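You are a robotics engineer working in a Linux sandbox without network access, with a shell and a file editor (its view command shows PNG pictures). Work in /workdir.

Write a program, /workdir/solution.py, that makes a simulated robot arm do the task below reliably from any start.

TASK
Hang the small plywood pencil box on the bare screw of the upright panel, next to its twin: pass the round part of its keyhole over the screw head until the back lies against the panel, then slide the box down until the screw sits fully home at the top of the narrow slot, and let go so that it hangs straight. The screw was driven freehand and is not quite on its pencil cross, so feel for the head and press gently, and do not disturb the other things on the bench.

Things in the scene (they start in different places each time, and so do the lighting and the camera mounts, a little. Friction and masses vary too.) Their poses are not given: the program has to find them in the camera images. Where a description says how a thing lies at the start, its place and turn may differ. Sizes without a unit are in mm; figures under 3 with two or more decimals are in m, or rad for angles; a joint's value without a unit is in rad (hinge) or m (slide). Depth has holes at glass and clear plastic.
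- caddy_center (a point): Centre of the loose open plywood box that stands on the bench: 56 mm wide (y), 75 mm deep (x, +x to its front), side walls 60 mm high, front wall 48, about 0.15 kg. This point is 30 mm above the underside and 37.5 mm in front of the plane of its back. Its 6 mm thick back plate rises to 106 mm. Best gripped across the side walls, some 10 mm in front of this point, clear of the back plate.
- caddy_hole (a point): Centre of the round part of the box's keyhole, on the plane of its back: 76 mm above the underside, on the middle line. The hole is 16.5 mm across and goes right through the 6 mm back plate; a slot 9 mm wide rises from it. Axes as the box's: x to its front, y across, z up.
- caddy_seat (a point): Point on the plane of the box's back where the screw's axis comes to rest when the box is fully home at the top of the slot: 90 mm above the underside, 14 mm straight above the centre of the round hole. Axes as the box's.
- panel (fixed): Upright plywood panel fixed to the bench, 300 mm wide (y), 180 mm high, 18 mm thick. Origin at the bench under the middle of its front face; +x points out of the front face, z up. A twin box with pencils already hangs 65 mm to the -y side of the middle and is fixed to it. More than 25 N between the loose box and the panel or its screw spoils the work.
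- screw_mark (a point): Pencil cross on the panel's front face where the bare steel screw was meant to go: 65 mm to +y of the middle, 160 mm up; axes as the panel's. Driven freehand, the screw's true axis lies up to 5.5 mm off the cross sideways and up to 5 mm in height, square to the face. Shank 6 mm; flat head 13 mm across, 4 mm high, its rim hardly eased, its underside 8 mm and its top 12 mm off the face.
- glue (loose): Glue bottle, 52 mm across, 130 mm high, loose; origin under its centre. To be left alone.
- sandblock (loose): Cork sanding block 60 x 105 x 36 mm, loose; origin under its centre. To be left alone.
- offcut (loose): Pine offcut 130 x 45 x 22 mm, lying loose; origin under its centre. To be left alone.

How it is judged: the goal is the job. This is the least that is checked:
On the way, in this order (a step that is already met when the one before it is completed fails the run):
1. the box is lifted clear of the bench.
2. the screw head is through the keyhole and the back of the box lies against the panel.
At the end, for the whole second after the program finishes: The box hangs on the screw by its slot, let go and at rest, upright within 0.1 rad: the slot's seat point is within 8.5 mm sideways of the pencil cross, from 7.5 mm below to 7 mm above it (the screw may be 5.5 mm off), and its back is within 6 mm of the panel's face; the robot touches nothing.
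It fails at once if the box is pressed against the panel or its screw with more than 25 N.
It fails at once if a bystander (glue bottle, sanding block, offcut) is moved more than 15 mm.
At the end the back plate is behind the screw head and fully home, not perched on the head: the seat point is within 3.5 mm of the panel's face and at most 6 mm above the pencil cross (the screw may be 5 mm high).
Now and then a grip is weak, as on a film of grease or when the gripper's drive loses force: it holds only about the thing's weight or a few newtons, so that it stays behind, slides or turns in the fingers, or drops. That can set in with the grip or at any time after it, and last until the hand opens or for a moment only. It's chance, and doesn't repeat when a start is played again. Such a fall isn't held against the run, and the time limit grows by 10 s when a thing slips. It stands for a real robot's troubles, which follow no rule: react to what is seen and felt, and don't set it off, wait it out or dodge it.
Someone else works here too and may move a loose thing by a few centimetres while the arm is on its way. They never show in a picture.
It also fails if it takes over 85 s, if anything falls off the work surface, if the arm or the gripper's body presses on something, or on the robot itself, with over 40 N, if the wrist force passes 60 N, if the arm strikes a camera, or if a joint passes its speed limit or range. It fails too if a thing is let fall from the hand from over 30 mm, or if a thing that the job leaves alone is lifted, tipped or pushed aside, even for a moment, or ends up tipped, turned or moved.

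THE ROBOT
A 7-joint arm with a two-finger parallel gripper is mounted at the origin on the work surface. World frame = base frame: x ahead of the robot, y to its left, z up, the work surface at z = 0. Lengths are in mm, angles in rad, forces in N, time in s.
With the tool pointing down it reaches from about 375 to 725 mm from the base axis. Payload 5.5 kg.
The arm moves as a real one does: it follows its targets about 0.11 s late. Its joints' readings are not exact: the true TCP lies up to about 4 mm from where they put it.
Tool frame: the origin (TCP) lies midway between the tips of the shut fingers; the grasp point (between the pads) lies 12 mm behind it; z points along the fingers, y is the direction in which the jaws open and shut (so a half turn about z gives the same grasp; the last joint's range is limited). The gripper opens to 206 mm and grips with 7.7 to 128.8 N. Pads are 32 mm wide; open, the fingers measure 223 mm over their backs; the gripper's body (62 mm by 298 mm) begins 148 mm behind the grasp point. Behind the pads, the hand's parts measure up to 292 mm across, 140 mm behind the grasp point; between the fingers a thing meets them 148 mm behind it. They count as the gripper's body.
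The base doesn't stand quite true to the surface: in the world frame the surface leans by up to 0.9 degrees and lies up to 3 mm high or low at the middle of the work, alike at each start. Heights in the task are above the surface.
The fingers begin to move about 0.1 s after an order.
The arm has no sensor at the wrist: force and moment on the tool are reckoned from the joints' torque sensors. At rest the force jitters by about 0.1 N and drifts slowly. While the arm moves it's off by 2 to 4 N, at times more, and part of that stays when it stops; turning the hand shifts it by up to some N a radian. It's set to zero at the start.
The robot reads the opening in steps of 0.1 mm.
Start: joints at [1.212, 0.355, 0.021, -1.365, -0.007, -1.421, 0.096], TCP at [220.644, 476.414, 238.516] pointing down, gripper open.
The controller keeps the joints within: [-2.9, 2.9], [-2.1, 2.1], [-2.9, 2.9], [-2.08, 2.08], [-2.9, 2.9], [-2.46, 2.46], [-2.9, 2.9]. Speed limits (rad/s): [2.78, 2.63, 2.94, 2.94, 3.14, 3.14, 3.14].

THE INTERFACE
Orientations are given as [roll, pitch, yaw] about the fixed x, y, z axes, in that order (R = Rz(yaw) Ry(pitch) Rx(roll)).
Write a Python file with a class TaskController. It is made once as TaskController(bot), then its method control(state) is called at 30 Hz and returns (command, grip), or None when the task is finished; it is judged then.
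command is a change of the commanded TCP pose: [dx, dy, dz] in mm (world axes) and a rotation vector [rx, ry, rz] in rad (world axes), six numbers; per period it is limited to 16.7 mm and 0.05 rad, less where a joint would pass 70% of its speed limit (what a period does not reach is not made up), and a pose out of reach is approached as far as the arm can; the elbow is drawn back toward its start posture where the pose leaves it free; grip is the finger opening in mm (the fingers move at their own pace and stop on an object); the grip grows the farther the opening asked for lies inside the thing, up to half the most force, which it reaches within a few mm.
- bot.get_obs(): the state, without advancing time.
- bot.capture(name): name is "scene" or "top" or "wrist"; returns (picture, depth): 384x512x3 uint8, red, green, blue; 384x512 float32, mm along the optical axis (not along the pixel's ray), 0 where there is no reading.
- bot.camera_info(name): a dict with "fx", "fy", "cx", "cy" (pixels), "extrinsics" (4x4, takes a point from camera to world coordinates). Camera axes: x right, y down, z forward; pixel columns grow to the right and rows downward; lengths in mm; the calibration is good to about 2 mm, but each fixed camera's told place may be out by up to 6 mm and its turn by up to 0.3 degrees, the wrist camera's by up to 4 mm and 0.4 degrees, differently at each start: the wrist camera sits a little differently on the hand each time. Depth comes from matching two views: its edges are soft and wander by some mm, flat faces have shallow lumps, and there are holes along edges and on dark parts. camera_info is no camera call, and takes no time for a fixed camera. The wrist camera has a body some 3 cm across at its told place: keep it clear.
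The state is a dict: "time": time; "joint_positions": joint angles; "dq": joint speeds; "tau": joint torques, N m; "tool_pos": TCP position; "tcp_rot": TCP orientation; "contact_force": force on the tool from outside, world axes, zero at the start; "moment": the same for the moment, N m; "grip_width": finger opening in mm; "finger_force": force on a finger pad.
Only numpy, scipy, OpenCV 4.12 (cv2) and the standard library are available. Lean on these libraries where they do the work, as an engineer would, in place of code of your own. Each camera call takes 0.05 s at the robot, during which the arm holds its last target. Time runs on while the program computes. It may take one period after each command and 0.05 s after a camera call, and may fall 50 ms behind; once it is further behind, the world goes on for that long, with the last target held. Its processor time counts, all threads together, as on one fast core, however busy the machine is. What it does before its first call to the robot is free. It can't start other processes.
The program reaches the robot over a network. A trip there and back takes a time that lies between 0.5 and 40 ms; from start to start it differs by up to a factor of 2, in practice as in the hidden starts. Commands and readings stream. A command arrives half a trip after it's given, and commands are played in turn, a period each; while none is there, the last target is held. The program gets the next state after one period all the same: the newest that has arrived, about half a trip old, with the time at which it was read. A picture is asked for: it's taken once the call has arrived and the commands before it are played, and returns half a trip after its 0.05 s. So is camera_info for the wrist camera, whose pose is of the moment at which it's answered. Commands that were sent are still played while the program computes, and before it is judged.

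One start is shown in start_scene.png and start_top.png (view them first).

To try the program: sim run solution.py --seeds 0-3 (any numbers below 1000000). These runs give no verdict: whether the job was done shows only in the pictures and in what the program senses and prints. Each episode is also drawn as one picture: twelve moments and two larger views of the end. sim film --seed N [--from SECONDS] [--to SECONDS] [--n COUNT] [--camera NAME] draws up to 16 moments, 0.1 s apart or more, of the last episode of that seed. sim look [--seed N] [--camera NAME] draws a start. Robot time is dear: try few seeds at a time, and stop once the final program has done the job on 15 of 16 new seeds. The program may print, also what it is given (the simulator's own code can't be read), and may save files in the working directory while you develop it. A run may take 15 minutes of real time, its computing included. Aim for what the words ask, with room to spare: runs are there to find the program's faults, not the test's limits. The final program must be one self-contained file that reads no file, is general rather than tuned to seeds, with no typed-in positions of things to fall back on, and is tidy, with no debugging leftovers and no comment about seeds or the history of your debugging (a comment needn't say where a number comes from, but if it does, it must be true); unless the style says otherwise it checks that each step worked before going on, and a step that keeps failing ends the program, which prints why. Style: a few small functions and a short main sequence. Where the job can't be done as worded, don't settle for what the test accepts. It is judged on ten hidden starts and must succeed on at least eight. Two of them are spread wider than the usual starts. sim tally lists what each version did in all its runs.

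View /workdir/start_scene.png

View /workdir/start_top.png

```bash
cd /workdir; ls -la; sim --help; sim run --help; sim film --help; sim look --help; nproc; python3 -c "import matplotlib; print(matplotlib.__version__)"
```

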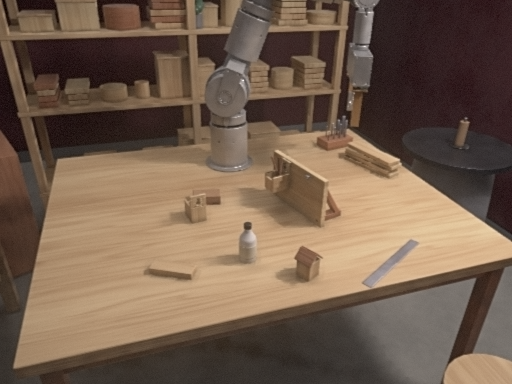

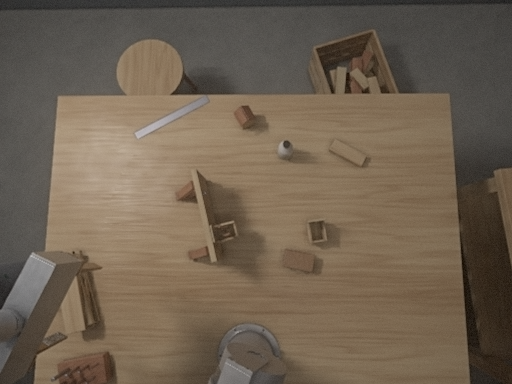

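```text
total 528
drwxr-xr-x  3 agent agent   4096 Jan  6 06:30 .
drwxr-xr-x 23 root  root    4096 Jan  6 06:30 ..
drwxr-xr-x  2 agent agent   4096 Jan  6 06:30 pics
-rw-r--r--  1 agent agent 266764 Jan  1  1970 start_scene.png
-rw-r--r--  1 agent agent 254722 Jan  1  1970 start_top.png
usage: sim [-h] {run,look,film,tally} ...

positional arguments:
  {run,look,film,tally}

options:
  -h, --help            show this help message and exit
usage: sim run [-h] [--seeds SEEDS] [--film] program

positional arguments:
  program

options:
  -h, --help     show this help message and exit
  --seeds SEEDS
  --film
usage: sim film [-h] [--seed SEED] [--from START] [--to STOP] [--n N]
                [--camera CAMERA]

options:
  -h, --help       show this help message and exit
  --seed SEED
  --from START
  --to STOP
  --n N
  --camera CAMERA
usage: sim look [-h] [--seed SEED] [--camera CAMERA]

options:
  -h, --help       show this help message and exit
  --seed SEED
  --camera CAMERA
4
Traceback (most recent call last):
  File "<string>", line 1, in <module>
    import matplotlib; print(matplotlib.__version__)
    ^^^^^^^^^^^^^^^^^
ModuleNotFoundError: No module named 'matplotlib'
```

```bash
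cd /workdir; for s in 1 2 3; do sim look --seed $s --camera top; done; sim look --seed 1 --camera wrist; sim look --seed 1; ls pics; sim tally; python3 -V; python3 -c "import cv2, scipy, numpy; print(cv2.__version__, scipy.__version__, numpy.__version__)"
```

```text
picture: /workdir/pics/look_1.png
picture: /workdir/pics/look_2.png
picture: /workdir/pics/look_3.png
picture: /workdir/pics/look_4.png
picture: /workdir/pics/look_5.png
look_1.png
look_2.png
look_3.png
look_4.png
look_5.png
no runs yet
Python 3.13.15
4.12.0 1.16.1 2.3.5
```

```bash
cd /workdir; python3 -c "
import cv2,numpy as np
a=[cv2.imread(f'pics/look_{i}.png') for i in range(1,6)]
print([x.shape for x in a])
cv2.imwrite('m.png',np.vstack([np.hstack(a[:2]),np.hstack(a[2:4])]))"
```

View /workdir/m.png

```text
[(384, 512, 3), (384, 512, 3), (384, 512, 3), (384, 512, 3), (384, 512, 3)]
```

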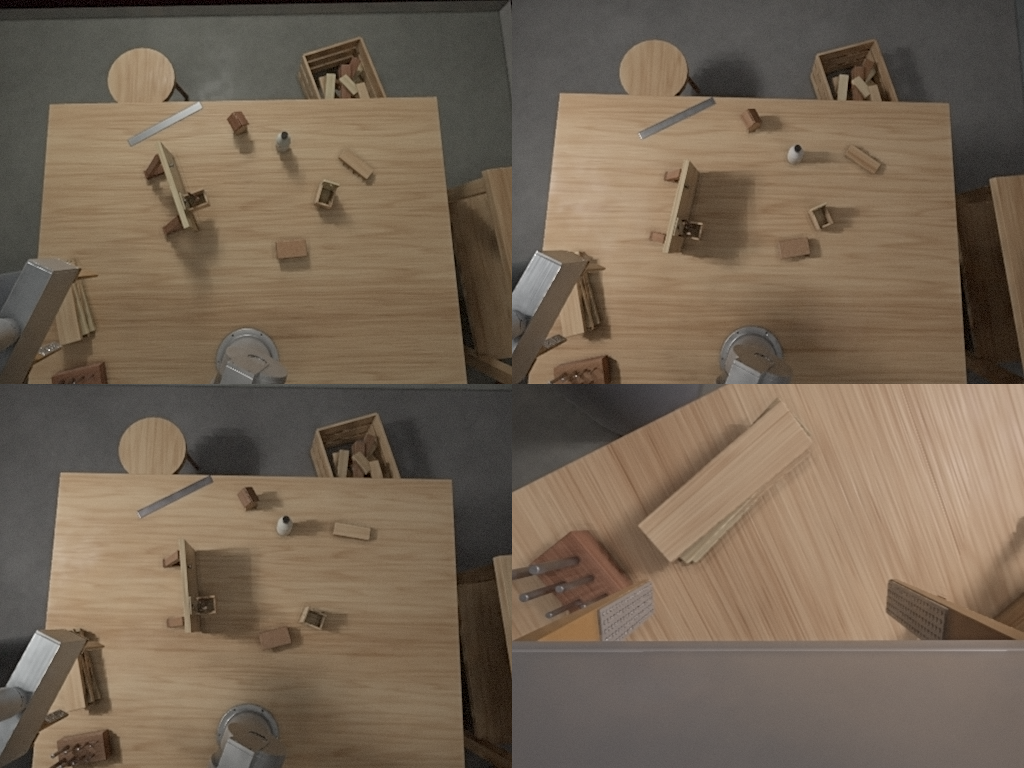

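```bash
cd /workdir; mkdir -p dev; cat > dev/probe0.py <<'E'
import numpy as np, pickle, time, os
class TaskController:
    def __init__(s, bot):
        s.bot=bot
    def control(s, st):
        d={'st':st}
        for n in ('top','scene','wrist'):
            d[n]=(s.bot.capture(n), s.bot.camera_info(n))
        print(st); print(d['wrist'][1]); print(d['top'][1]); print(d['scene'][1]); print(os.getcwd())
        k=0
        while os.path.exists(f'/workdir/dev/p0_{k}.pkl'): k+=1
        pickle.dump(d,open(f'/workdir/dev/p0_{k}.pkl','wb'))
        print(k)
        return None
E
sim run dev/probe0.py --seeds 0-3; ls dev pics
```

```text
seed 0: ran (1.51 s)
  peaks (forces smoothed over 0.04 s; joint_speed as a share of its limit): {'wrist_N': 0.09, 'joint_speed': 0.0}
  printed:
    {'time': 0.0, 'joint_positions': array([ 1.21150009,  0.35517142,  0.0212727 , -1.36592508, -0.00732988,
           -1.42151647,  0.09551072]), 'dq': array([-0.00070033, -0.00045301, -0.00067286,  0.00036019,  0.00030794,
            0.00034028,  0.00033194]), 'tau': array([-5.86972121e-01, -7.33198497e+01, -3.85237935e+00,  3.79612773e+01,
           -2.23042435e+00,  5.42003114e-02,  2.11595562e-02]), 'tool_pos': array([220.44085273, 476.05766544, 238.10391669]), 'tcp_rot': array([-3.14153342e+00,  9.52383150e-04,  1.13703184e+00]), 'contact_force': array([0., 0., 0.]), 'moment': array([-0.0016267 , -0.00105221, -0.00244682]), 'finger_force': 0.0, 'grip_width': 205.547}
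    {'fx': 297.53371281401235, 'fy': 297.53371281401235, 'cx': 251.88106363543244, 'cy': 187.61906415129386, 'extrinsics': array([[ 9.07473229e-01, -4.12975314e-01, -7.70955862e-02,
             2.42810279e+02],
           [-4.20109904e-01, -8.92023328e-01, -1.66739470e-01,
             5.38680145e+02],
           [ 8.82236047e-05,  1.83700225e-01, -9.82982309e-01,
             4.95452018e+02],
           [ 0.00000000e+00,  0.00000000e+00,  0.00000000e+00,
             1.00000000e+00]])}
    {'fx': 347.5539759159188, 'fy': 347.5539759159188, 'cx': 259.1514305248229, 'cy': 197.08521483813396, 'extrinsics': array([[-7.30859497e-03, -9.90554127e-01,  1.36927372e-01,
             3.94194188e+02],
           [-9.99972681e-01,  7.08834075e-03, -2.09607559e-03,
            -5.65861025e+01],
           [ 1.10568846e-03, -1.36938951e-01, -9.90578872e-01,
             1.24498113e+03],
           [ 0.00000000e+00,  0.00000000e+00,  0.00000000e+00,
             1.00000000e+00]])}
    {'fx': 425.3306469534197, 'fy': 425.3306469534197, 'cx': 257.15321917994896, 'cy': 195.354001967564, 'extrinsics': array([[ 3.17586835e-01,  4.67466760e-01, -8.24992988e-01,
             1.74240427e+03],
           [ 9.48223775e-01, -1.53624952e-01,  2.77976701e-01,
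            -4.47935556e+02],
           [ 3.20536004e-03, -8.70559706e-01, -4.92052358e-01,
             8.29964797e+02],
           [ 0.00000000e+00,  0.00000000e+00,  0.00000000e+00,
             1.00000000e+00]])}
    /workdir
    3
seed 1: ran (1.5 s)
  peaks (forces smoothed over 0.04 s; joint_speed as a share of its limit): {'wrist_N': 0.09, 'joint_speed': 0.0}
  printed:
    {'time': 0.0, 'joint_positions': array([ 1.21150695,  0.3551777 ,  0.02126314, -1.3659319 , -0.00732794,
           -1.42149833,  0.09549717]), 'dq': array([-0.00058912, -0.00017059,  0.00077806,  0.00101808,  0.0004034 ,
           -0.00023697,  0.00054982]), 'tau': array([-5.83889694e-01, -7.32969135e+01, -3.84135309e+00,  3.79885802e+01,
           -2.20999309e+00,  6.30094132e-02,  2.08004372e-02]), 'tool_pos': array([220.4423912 , 476.06063958, 238.09849766]), 'tcp_rot': array([-3.14153420e+00,  9.47325419e-04,  1.13704304e+00]), 'contact_force': array([0., 0., 0.]), 'moment': array([ 0.00241454, -0.00552436,  0.00163444]), 'finger_force': 0.0, 'grip_width': 205.547}
    {'fx': 297.53371281401235, 'fy': 297.53371281401235, 'cx': 251.88106363543244, 'cy': 187.61906415129386, 'extrinsics': array([[ 9.07473234e-01, -4.12975306e-01, -7.70955625e-02,
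             2.42812653e+02],
           [-4.20109892e-01, -8.92023374e-01, -1.66739254e-01,
             5.38679367e+02],
           [ 8.81507137e-05,  1.83700019e-01, -9.82982347e-01,
             4.95444476e+02],
           [ 0.00000000e+00,  0.00000000e+00,  0.00000000e+00,
             1.00000000e+00]])}
    {'fx': 347.5539759159188, 'fy': 347.5539759159188, 'cx': 259.1514305248229, 'cy': 197.08521483813396, 'extrinsics': array([[-1.99928591e-02, -9.89124341e-01,  1.45716586e-01,
             3.76865944e+02],
           [-9.99790003e-01,  2.04349167e-02,  1.53731916e-03,
            -4.60306117e+01],
           [-4.49830610e-03, -1.45655251e-01, -9.89325181e-01,
             1.26619554e+03],
           [ 0.00000000e+00,  0.00000000e+00,  0.00000000e+00,
             1.00000000e+00]])}
    {'fx': 425.3306469534197, 'fy': 425.3306469534197, 'cx': 257.15321917994896, 'cy': 195.354001967564, 'extrinsics': array([[ 3.35310314e-01,  4.48188387e-01, -8.28670117e-01,
             1.74487477e+03],
           [ 9.42083328e-01, -1.53180864e-01,  2.98353189e-01,
            -4.69318337e+02],
           [ 6.78202971e-03, -8.80717204e-01, -4.73593931e-01,
             7.91550821e+02],
           [ 0.00000000e+00,  0.00000000e+00,  0.00000000e+00,
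             1.00000000e+00]])}
    /workdir
    0
seed 2: ran (1.49 s)
  peaks (forces smoothed over 0.04 s; joint_speed as a share of its limit): {'wrist_N': 0.09, 'joint_speed': 0.0}
  printed:
    {'time': 0.0, 'joint_positions': array([ 1.21151618,  0.35517793,  0.02126755, -1.36592571, -0.0073354 ,
           -1.42149283,  0.09550174]), 'dq': array([ 0.00053422,  0.00013284,  0.00041271, -0.00019423,  0.00030952,
           -0.000625  ,  0.00031474]), 'tau': array([-5.87385898e-01, -7.33179663e+01, -3.87563303e+00,  3.79610271e+01,
           -2.22414074e+00,  5.57569576e-02, -3.64955374e-03]), 'tool_pos': array([220.44126939, 476.0684026 , 238.10086222]), 'tcp_rot': array([-3.14153892e+00,  9.35337806e-04,  1.13705290e+00]), 'contact_force': array([0., 0., 0.]), 'moment': array([ 0.00060809,  0.00317247, -0.00172784]), 'finger_force': 0.0, 'grip_width': 205.547}
    {'fx': 297.53371281401235, 'fy': 297.53371281401235, 'cx': 251.88106363543244, 'cy': 187.61906415129386, 'extrinsics': array([[ 9.07473451e-01, -4.12974792e-01, -7.70957691e-02,
             2.42826408e+02],
           [-4.20109425e-01, -8.92023558e-01, -1.66739449e-01,
             5.38683782e+02],
           [ 8.79469020e-05,  1.83700282e-01, -9.82982298e-01,
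             4.95440260e+02],
           [ 0.00000000e+00,  0.00000000e+00,  0.00000000e+00,
             1.00000000e+00]])}
    {'fx': 347.5539759159188, 'fy': 347.5539759159188, 'cx': 259.1514305248229, 'cy': 197.08521483813396, 'extrinsics': array([[ 1.46899860e-02, -9.89873049e-01,  1.41193309e-01,
             3.88339648e+02],
           [-9.99550765e-01, -1.82271803e-02, -2.37915505e-02,
            -2.90795561e+01],
           [ 2.61241705e-02, -1.40780383e-01, -9.89696121e-01,
             1.27142231e+03],
           [ 0.00000000e+00,  0.00000000e+00,  0.00000000e+00,
             1.00000000e+00]])}
    {'fx': 425.3306469534197, 'fy': 425.3306469534197, 'cx': 257.15321917994896, 'cy': 195.354001967564, 'extrinsics': array([[ 3.14712181e-01,  4.58533949e-01, -8.31085351e-01,
             1.76159224e+03],
           [ 9.48928304e-01, -1.72436575e-01,  2.64198223e-01,
            -4.41767088e+02],
           [-2.21656575e-02, -8.71786812e-01, -4.89383733e-01,
             8.15577131e+02],
           [ 0.00000000e+00,  0.00000000e+00,  0.00000000e+00,
             1.00000000e+00]])}
    /workdir
    1
seed 3: ran (1.5 s)
  peaks (forces smoothed over 0.04 s; joint_speed as a share of its limit): {'wrist_N': 0.09, 'joint_speed': 0.0}
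  printed:
    {'time': 0.0, 'joint_positions': array([ 1.21150953,  0.3551767 ,  0.0212607 , -1.36592649, -0.00731871,
           -1.42150195,  0.0955039 ]), 'dq': array([ 1.37257538e-04,  2.82928993e-04, -1.93114685e-04, -1.71681453e-05,
           -5.89212480e-05, -1.27694366e-03,  2.15565046e-04]), 'tau': array([-5.64099692e-01, -7.33081718e+01, -3.86365830e+00,  3.79400806e+01,
           -2.22473704e+00,  6.90696947e-02,  2.55873170e-02]), 'tool_pos': array([220.43860499, 476.06295324, 238.10050939]), 'tcp_rot': array([-3.14152573e+00,  9.45351118e-04,  1.13703519e+00]), 'contact_force': array([0., 0., 0.]), 'moment': array([-0.00160698, -0.002234  , -0.00341617]), 'finger_force': 0.0, 'grip_width': 205.547}
    {'fx': 297.53371281401235, 'fy': 297.53371281401235, 'cx': 251.88106363543244, 'cy': 187.61906415129386, 'extrinsics': array([[ 9.07473234e-01, -4.12975306e-01, -7.70955625e-02,
             2.42815507e+02],
           [-4.20109892e-01, -8.92023374e-01, -1.66739254e-01,
             5.38681009e+02],
           [ 8.81507137e-05,  1.83700019e-01, -9.82982347e-01,
             4.95447064e+02],
           [ 0.00000000e+00,  0.00000000e+00,  0.00000000e+00,
             1.00000000e+00]])}
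    {'fx': 347.5539759159188, 'fy': 347.5539759159188, 'cx': 259.1514305248229, 'cy': 197.08521483813396, 'extrinsics': array([[ 2.32038534e-02, -9.93548409e-01,  1.11009639e-01,
             4.01376505e+02],
           [-9.99695406e-01, -2.21257985e-02,  1.09335888e-02,
            -4.58784934e+01],
           [-8.40687285e-03, -1.11229528e-01, -9.93759184e-01,
             1.27220947e+03],
           [ 0.00000000e+00,  0.00000000e+00,  0.00000000e+00,
             1.00000000e+00]])}
    {'fx': 425.3306469534197, 'fy': 425.3306469534197, 'cx': 257.15321917994896, 'cy': 195.354001967564, 'extrinsics': array([[ 3.16904093e-01,  4.63697130e-01, -8.27379458e-01,
             1.76082677e+03],
           [ 9.48422619e-01, -1.62418318e-01,  2.72240384e-01,
            -4.57208848e+02],
           [-8.14449538e-03, -8.70979484e-01, -4.91251876e-01,
             8.16846043e+02],
           [ 0.00000000e+00,  0.00000000e+00,  0.00000000e+00,
             1.00000000e+00]])}
    /workdir
    2
4 run
dev:
p0_0.pkl
p0_1.pkl
p0_2.pkl
p0_3.pkl
probe0.py

pics:
look_1.png
look_2.png
look_3.png
look_4.png
look_5.png
```

```bash
cd /workdir; cat > dev/u.py <<'E'
import numpy as np, cv2, pickle
from scipy.spatial.transform import Rotation as Rot
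def cloud(d,c):
    v,u=np.mgrid[:d.shape[0],:d.shape[1]]
    P=np.stack([(u-c['cx'])/c['fx']*d,(v-c['cy'])/c['fy']*d,d],-1)
    E=np.array(c['extrinsics']); return P@E[:3,:3].T+E[:3,3]
def col(z,lo,hi,m=None):
    a=cv2.applyColorMap(np.clip((z-lo)/(hi-lo)*255,0,255).astype(np.uint8),cv2.COLORMAP_TURBO)
    if m is not None: a[~m]=0
    return a
E
python3 -c "
import sys; sys.path.insert(0,'dev')
from u import *
np.set_printoptions(precision=3,suppress=True)
D=pickle.load(open('dev/p0_3.pkl','rb'))
rows=[]
for n in ('top','scene','wrist'):
    (im,d),c=D[n]; P=cloud(d,c)
    a=np.hstack([im[...,::-1],col(P[...,2],-10,200,d>0)])
    if n!='wrist':
        a=np.hstack([cv2.resize(x[110:302,130:386],None,fx=3,fy=3,interpolation=0) for x in (a[:,:512],a[:,512:])])
    else: a=cv2.resize(a,None,fx=1.5,fy=1.5)
    rows.append(a)
cv2.imwrite('m.png',np.vstack(rows))
st=D['st']; T=np.eye(4); T[:3,:3]=Rot.from_euler('xyz',st['tcp_rot']).as_matrix(); T[:3,3]=st['tool_pos']
print(np.linalg.inv(T)@D['wrist'][1]['extrinsics'])
"
```

View /workdir/m.png

```text
[[   0.      -0.983   -0.183   65.98 ]
 [   1.       0.       0.      -6.037]
 [  -0.      -0.183    0.983 -257.411]
 [   0.       0.       0.       1.   ]]
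```

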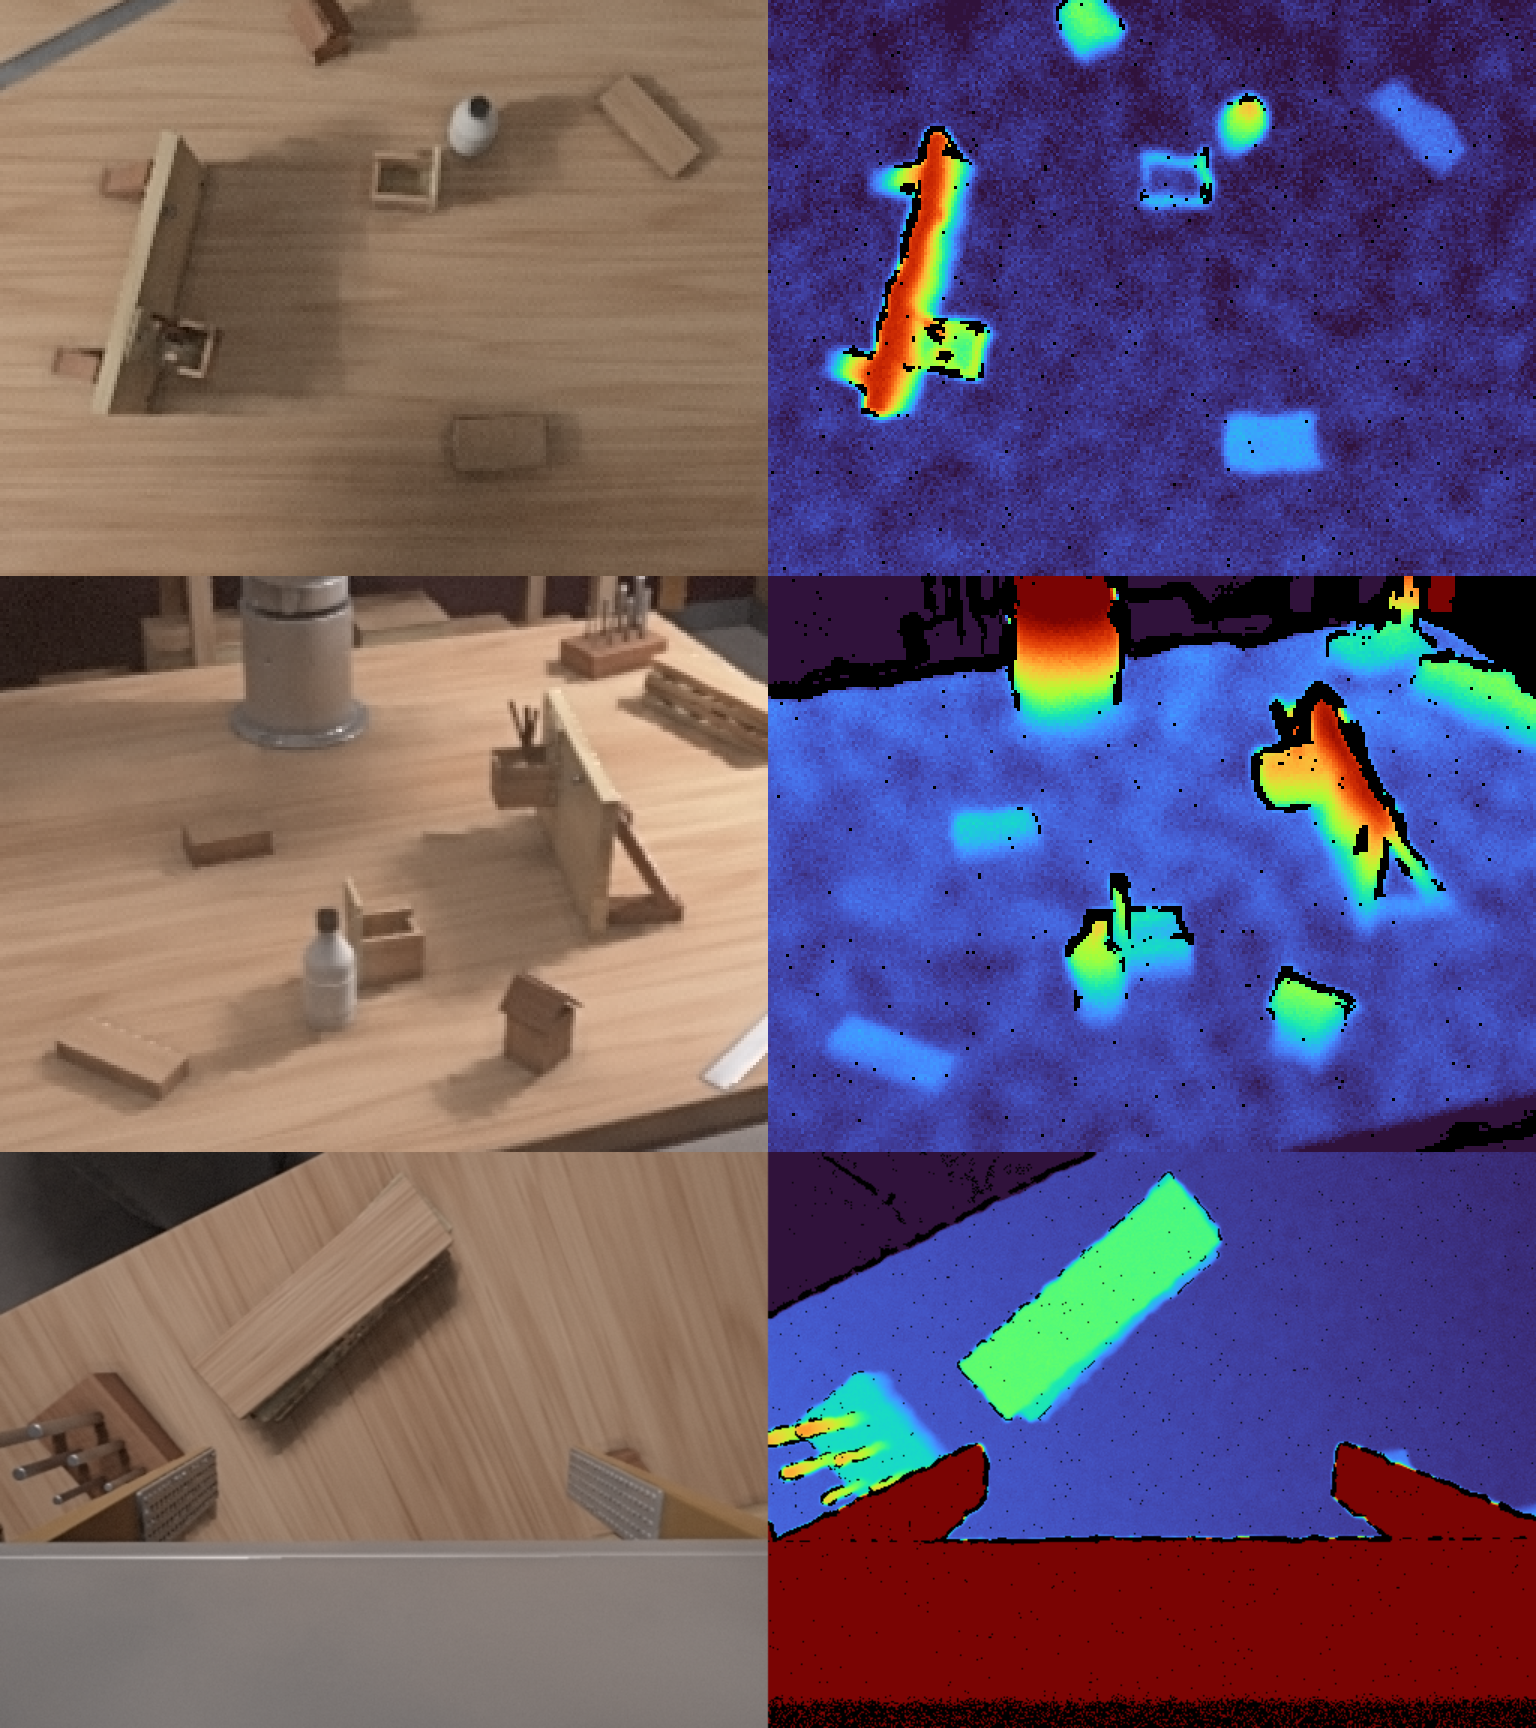

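```bash
cd /workdir; cat > dev/coarse.py <<'E'
import numpy as np, cv2
from scipy import ndimage
from scipy.spatial.transform import Rotation as Rot
def cloud(d,c):
    v,u=np.mgrid[:d.shape[0],:d.shape[1]]
    P=np.stack([(u-c['cx'])/c['fx']*d,(v-c['cy'])/c['fy']*d,d],-1)
    E=np.array(c['extrinsics']); return P@E[:3,:3].T+E[:3,3]
CELL=4.; LO=np.array([100.,-600.]); N=(220,300)
def bench(P):
    Q=P[(np.abs(P[:,2])<30)&(np.hypot(P[:,0]-550,P[:,1])<400)][::5]
    A=np.c_[Q[:,:2],np.ones(len(Q))]; k=np.ones(len(Q),bool)
    for tol in (10,6,4,4):
        c=np.linalg.lstsq(A[k],Q[k,2],rcond=None)[0]; k=np.abs(A@c-Q[:,2])<tol
    return c
def hmap(P,c):
    h=P[:,2]-P[:,:2]@c[:2]-c[2]
    ij=np.round((P[:,:2]-LO)/CELL).astype(int); k=(ij>=0).all(1)&(ij<N).all(1)&(h>-20)
    H=np.full(N,-99,np.float32); np.maximum.at(H,tuple(ij[k].T),h[k])
    idx=ndimage.distance_transform_edt(H<-50,return_distances=False,return_indices=True)
    return H[tuple(idx)]
def boxtemplate(yaw):
    g=np.arange(-56,56.1,1.); X,Y=np.meshgrid(g,g,indexing='ij')
    x=X*np.cos(yaw)+Y*np.sin(yaw)+37.5; y=np.abs(-X*np.sin(yaw)+Y*np.cos(yaw))
    ins=(x>-2)&(x<77)&(y<30)
    h=np.select([~ins,x<8,y>20,x>67],[0,100,60,48],6).astype(np.float32)
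    return cv2.GaussianBlur(h,(0,0),4)[::4,::4].copy(), (np.hypot(np.maximum(abs(x-37.5)-37.5,0),np.maximum(y-28,0))<12)[::4,::4].astype(np.float32)
def findbox(H):
    out=[]
    for yaw in np.arange(0,2*np.pi,np.pi/12):
        T,M=boxtemplate(yaw); S=cv2.matchTemplate(H,T,cv2.TM_SQDIFF,mask=M)/M.sum()
        i=np.unravel_index(S.argmin(),S.shape); out.append((np.sqrt(S[i]),*(LO+CELL*(np.array(i)+14)),yaw))
    return sorted(out)
def findpanel(H):
    lab,n=ndimage.label((H>160)&(H<200))
    for i in range(1,n+1):
        q=np.argwhere(lab==i)*CELL+LO
        if len(q)<150: continue
        m=q.mean(0); u=np.linalg.svd(q-m,full_matrices=False)[2][0]
        for _ in range(3):
            nn=np.array([u[1],-u[0]]); r=(q-m)@nn; q2=q[np.abs(r-np.median(r))<14]; m=q2.mean(0); u=np.linalg.svd(q2-m,full_matrices=False)[2][0]
        s=(q2-m)@u
        if 270<np.ptp(s)<330:
            m=m+u*(s.max()+s.min())/2; nn=np.array([u[1],-u[0]])
            def twin(sg):
                p=m+sg*(nn*60-np.array([-nn[1],nn[0]])*65); i,j=np.round((p-LO)/CELL).astype(int); return H[i-3:i+4,j-3:j+4].mean()
            sg=max((1,-1),key=twin); nn=nn*sg
            return m+9*nn,np.arctan2(nn[1],nn[0]),np.ptp(s),twin(1),twin(-1)
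E
python3 -c "
import sys,time; sys.path.insert(0,'dev')
from u import *
from coarse import *
np.set_printoptions(precision=3,suppress=True)
ims=[]
for k in (3,0,1,2):
    D=pickle.load(open(f'dev/p0_{k}.pkl','rb'))
    (im,d),c=D['top']; t=time.time(); P=cloud(d,c)[d>0]; b=bench(P); H=hmap(P,b)
    print(b,findpanel(H)); print(np.array(findbox(H))[:7],time.time()-t)
    ims.append(cv2.resize(col(H,-10,200)[::-1,::-1],None,fx=2.5,fy=2.5,interpolation=0))
cv2.imwrite('m.png',np.vstack([np.hstack(ims[:2]),np.hstack(ims[2:])]))
"
```

View /workdir/m.png

```text
[-0.009  0.002  2.19 ] (array([536.037, 194.592]), np.float64(-1.7764472546543175), np.float64(295.6488666267054), np.float32(85.734985), np.float32(17.282042))
[[ 13.213 660.    -80.      1.571]
 [ 15.133 660.    -80.      1.833]
 [ 16.87  660.    -80.      1.309]
 [ 19.087 660.    -84.      4.712]
 [ 19.563 668.    -68.      0.   ]
 [ 19.755 656.    -84.      2.094]
 [ 20.035 664.    -84.      1.047]] 0.1903088092803955
[-0.009  0.007 -7.792] (array([592.833, 229.846]), np.float64(-1.2364217740094967), np.float64(311.2710698726795), np.float32(99.00873), np.float32(4.692623))
[[  19.374  568.    -288.       2.618]
 [  19.806  568.    -288.       2.88 ]
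 [  19.965  376.    -168.       4.974]
 [  20.153  372.    -160.       1.833]
 [  20.183  372.    -168.       4.712]
 [  20.234  372.    -144.       1.571]
 [  21.486  372.    -140.       1.309]] 0.16718077659606934
[-0.005  0.002  5.417] (array([515.998, 233.281]), np.float64(-1.7554200291531803), np.float64(297.317868767125), np.float32(86.02924), np.float32(14.267547))
[[  13.364  496.    -236.       3.665]
 [  14.131  500.    -236.       3.403]
 [  17.165  500.    -240.       3.927]
 [  17.853  496.    -236.       0.524]
 [  18.701  500.    -236.       3.142]
 [  18.915  500.    -236.       0.262]
 [  19.341  488.    -248.       5.236]] 0.1732630729675293
[-0.009 -0.002 15.281] (array([505.281, 189.351]), np.float64(-1.4510420582998451), np.float64(291.6718260938012), np.float32(91.240875), np.float32(10.062955))
[[  12.328  412.    -228.       4.189]
 [  13.221  412.    -228.       4.451]
 [  17.301  408.    -224.       3.927]
 [  19.177  412.    -224.       1.047]
 [  19.308  412.    -224.       1.309]
 [  19.487  412.    -228.       4.712]
 [  19.711  340.    -100.       4.974]] 0.1664869785308838
```

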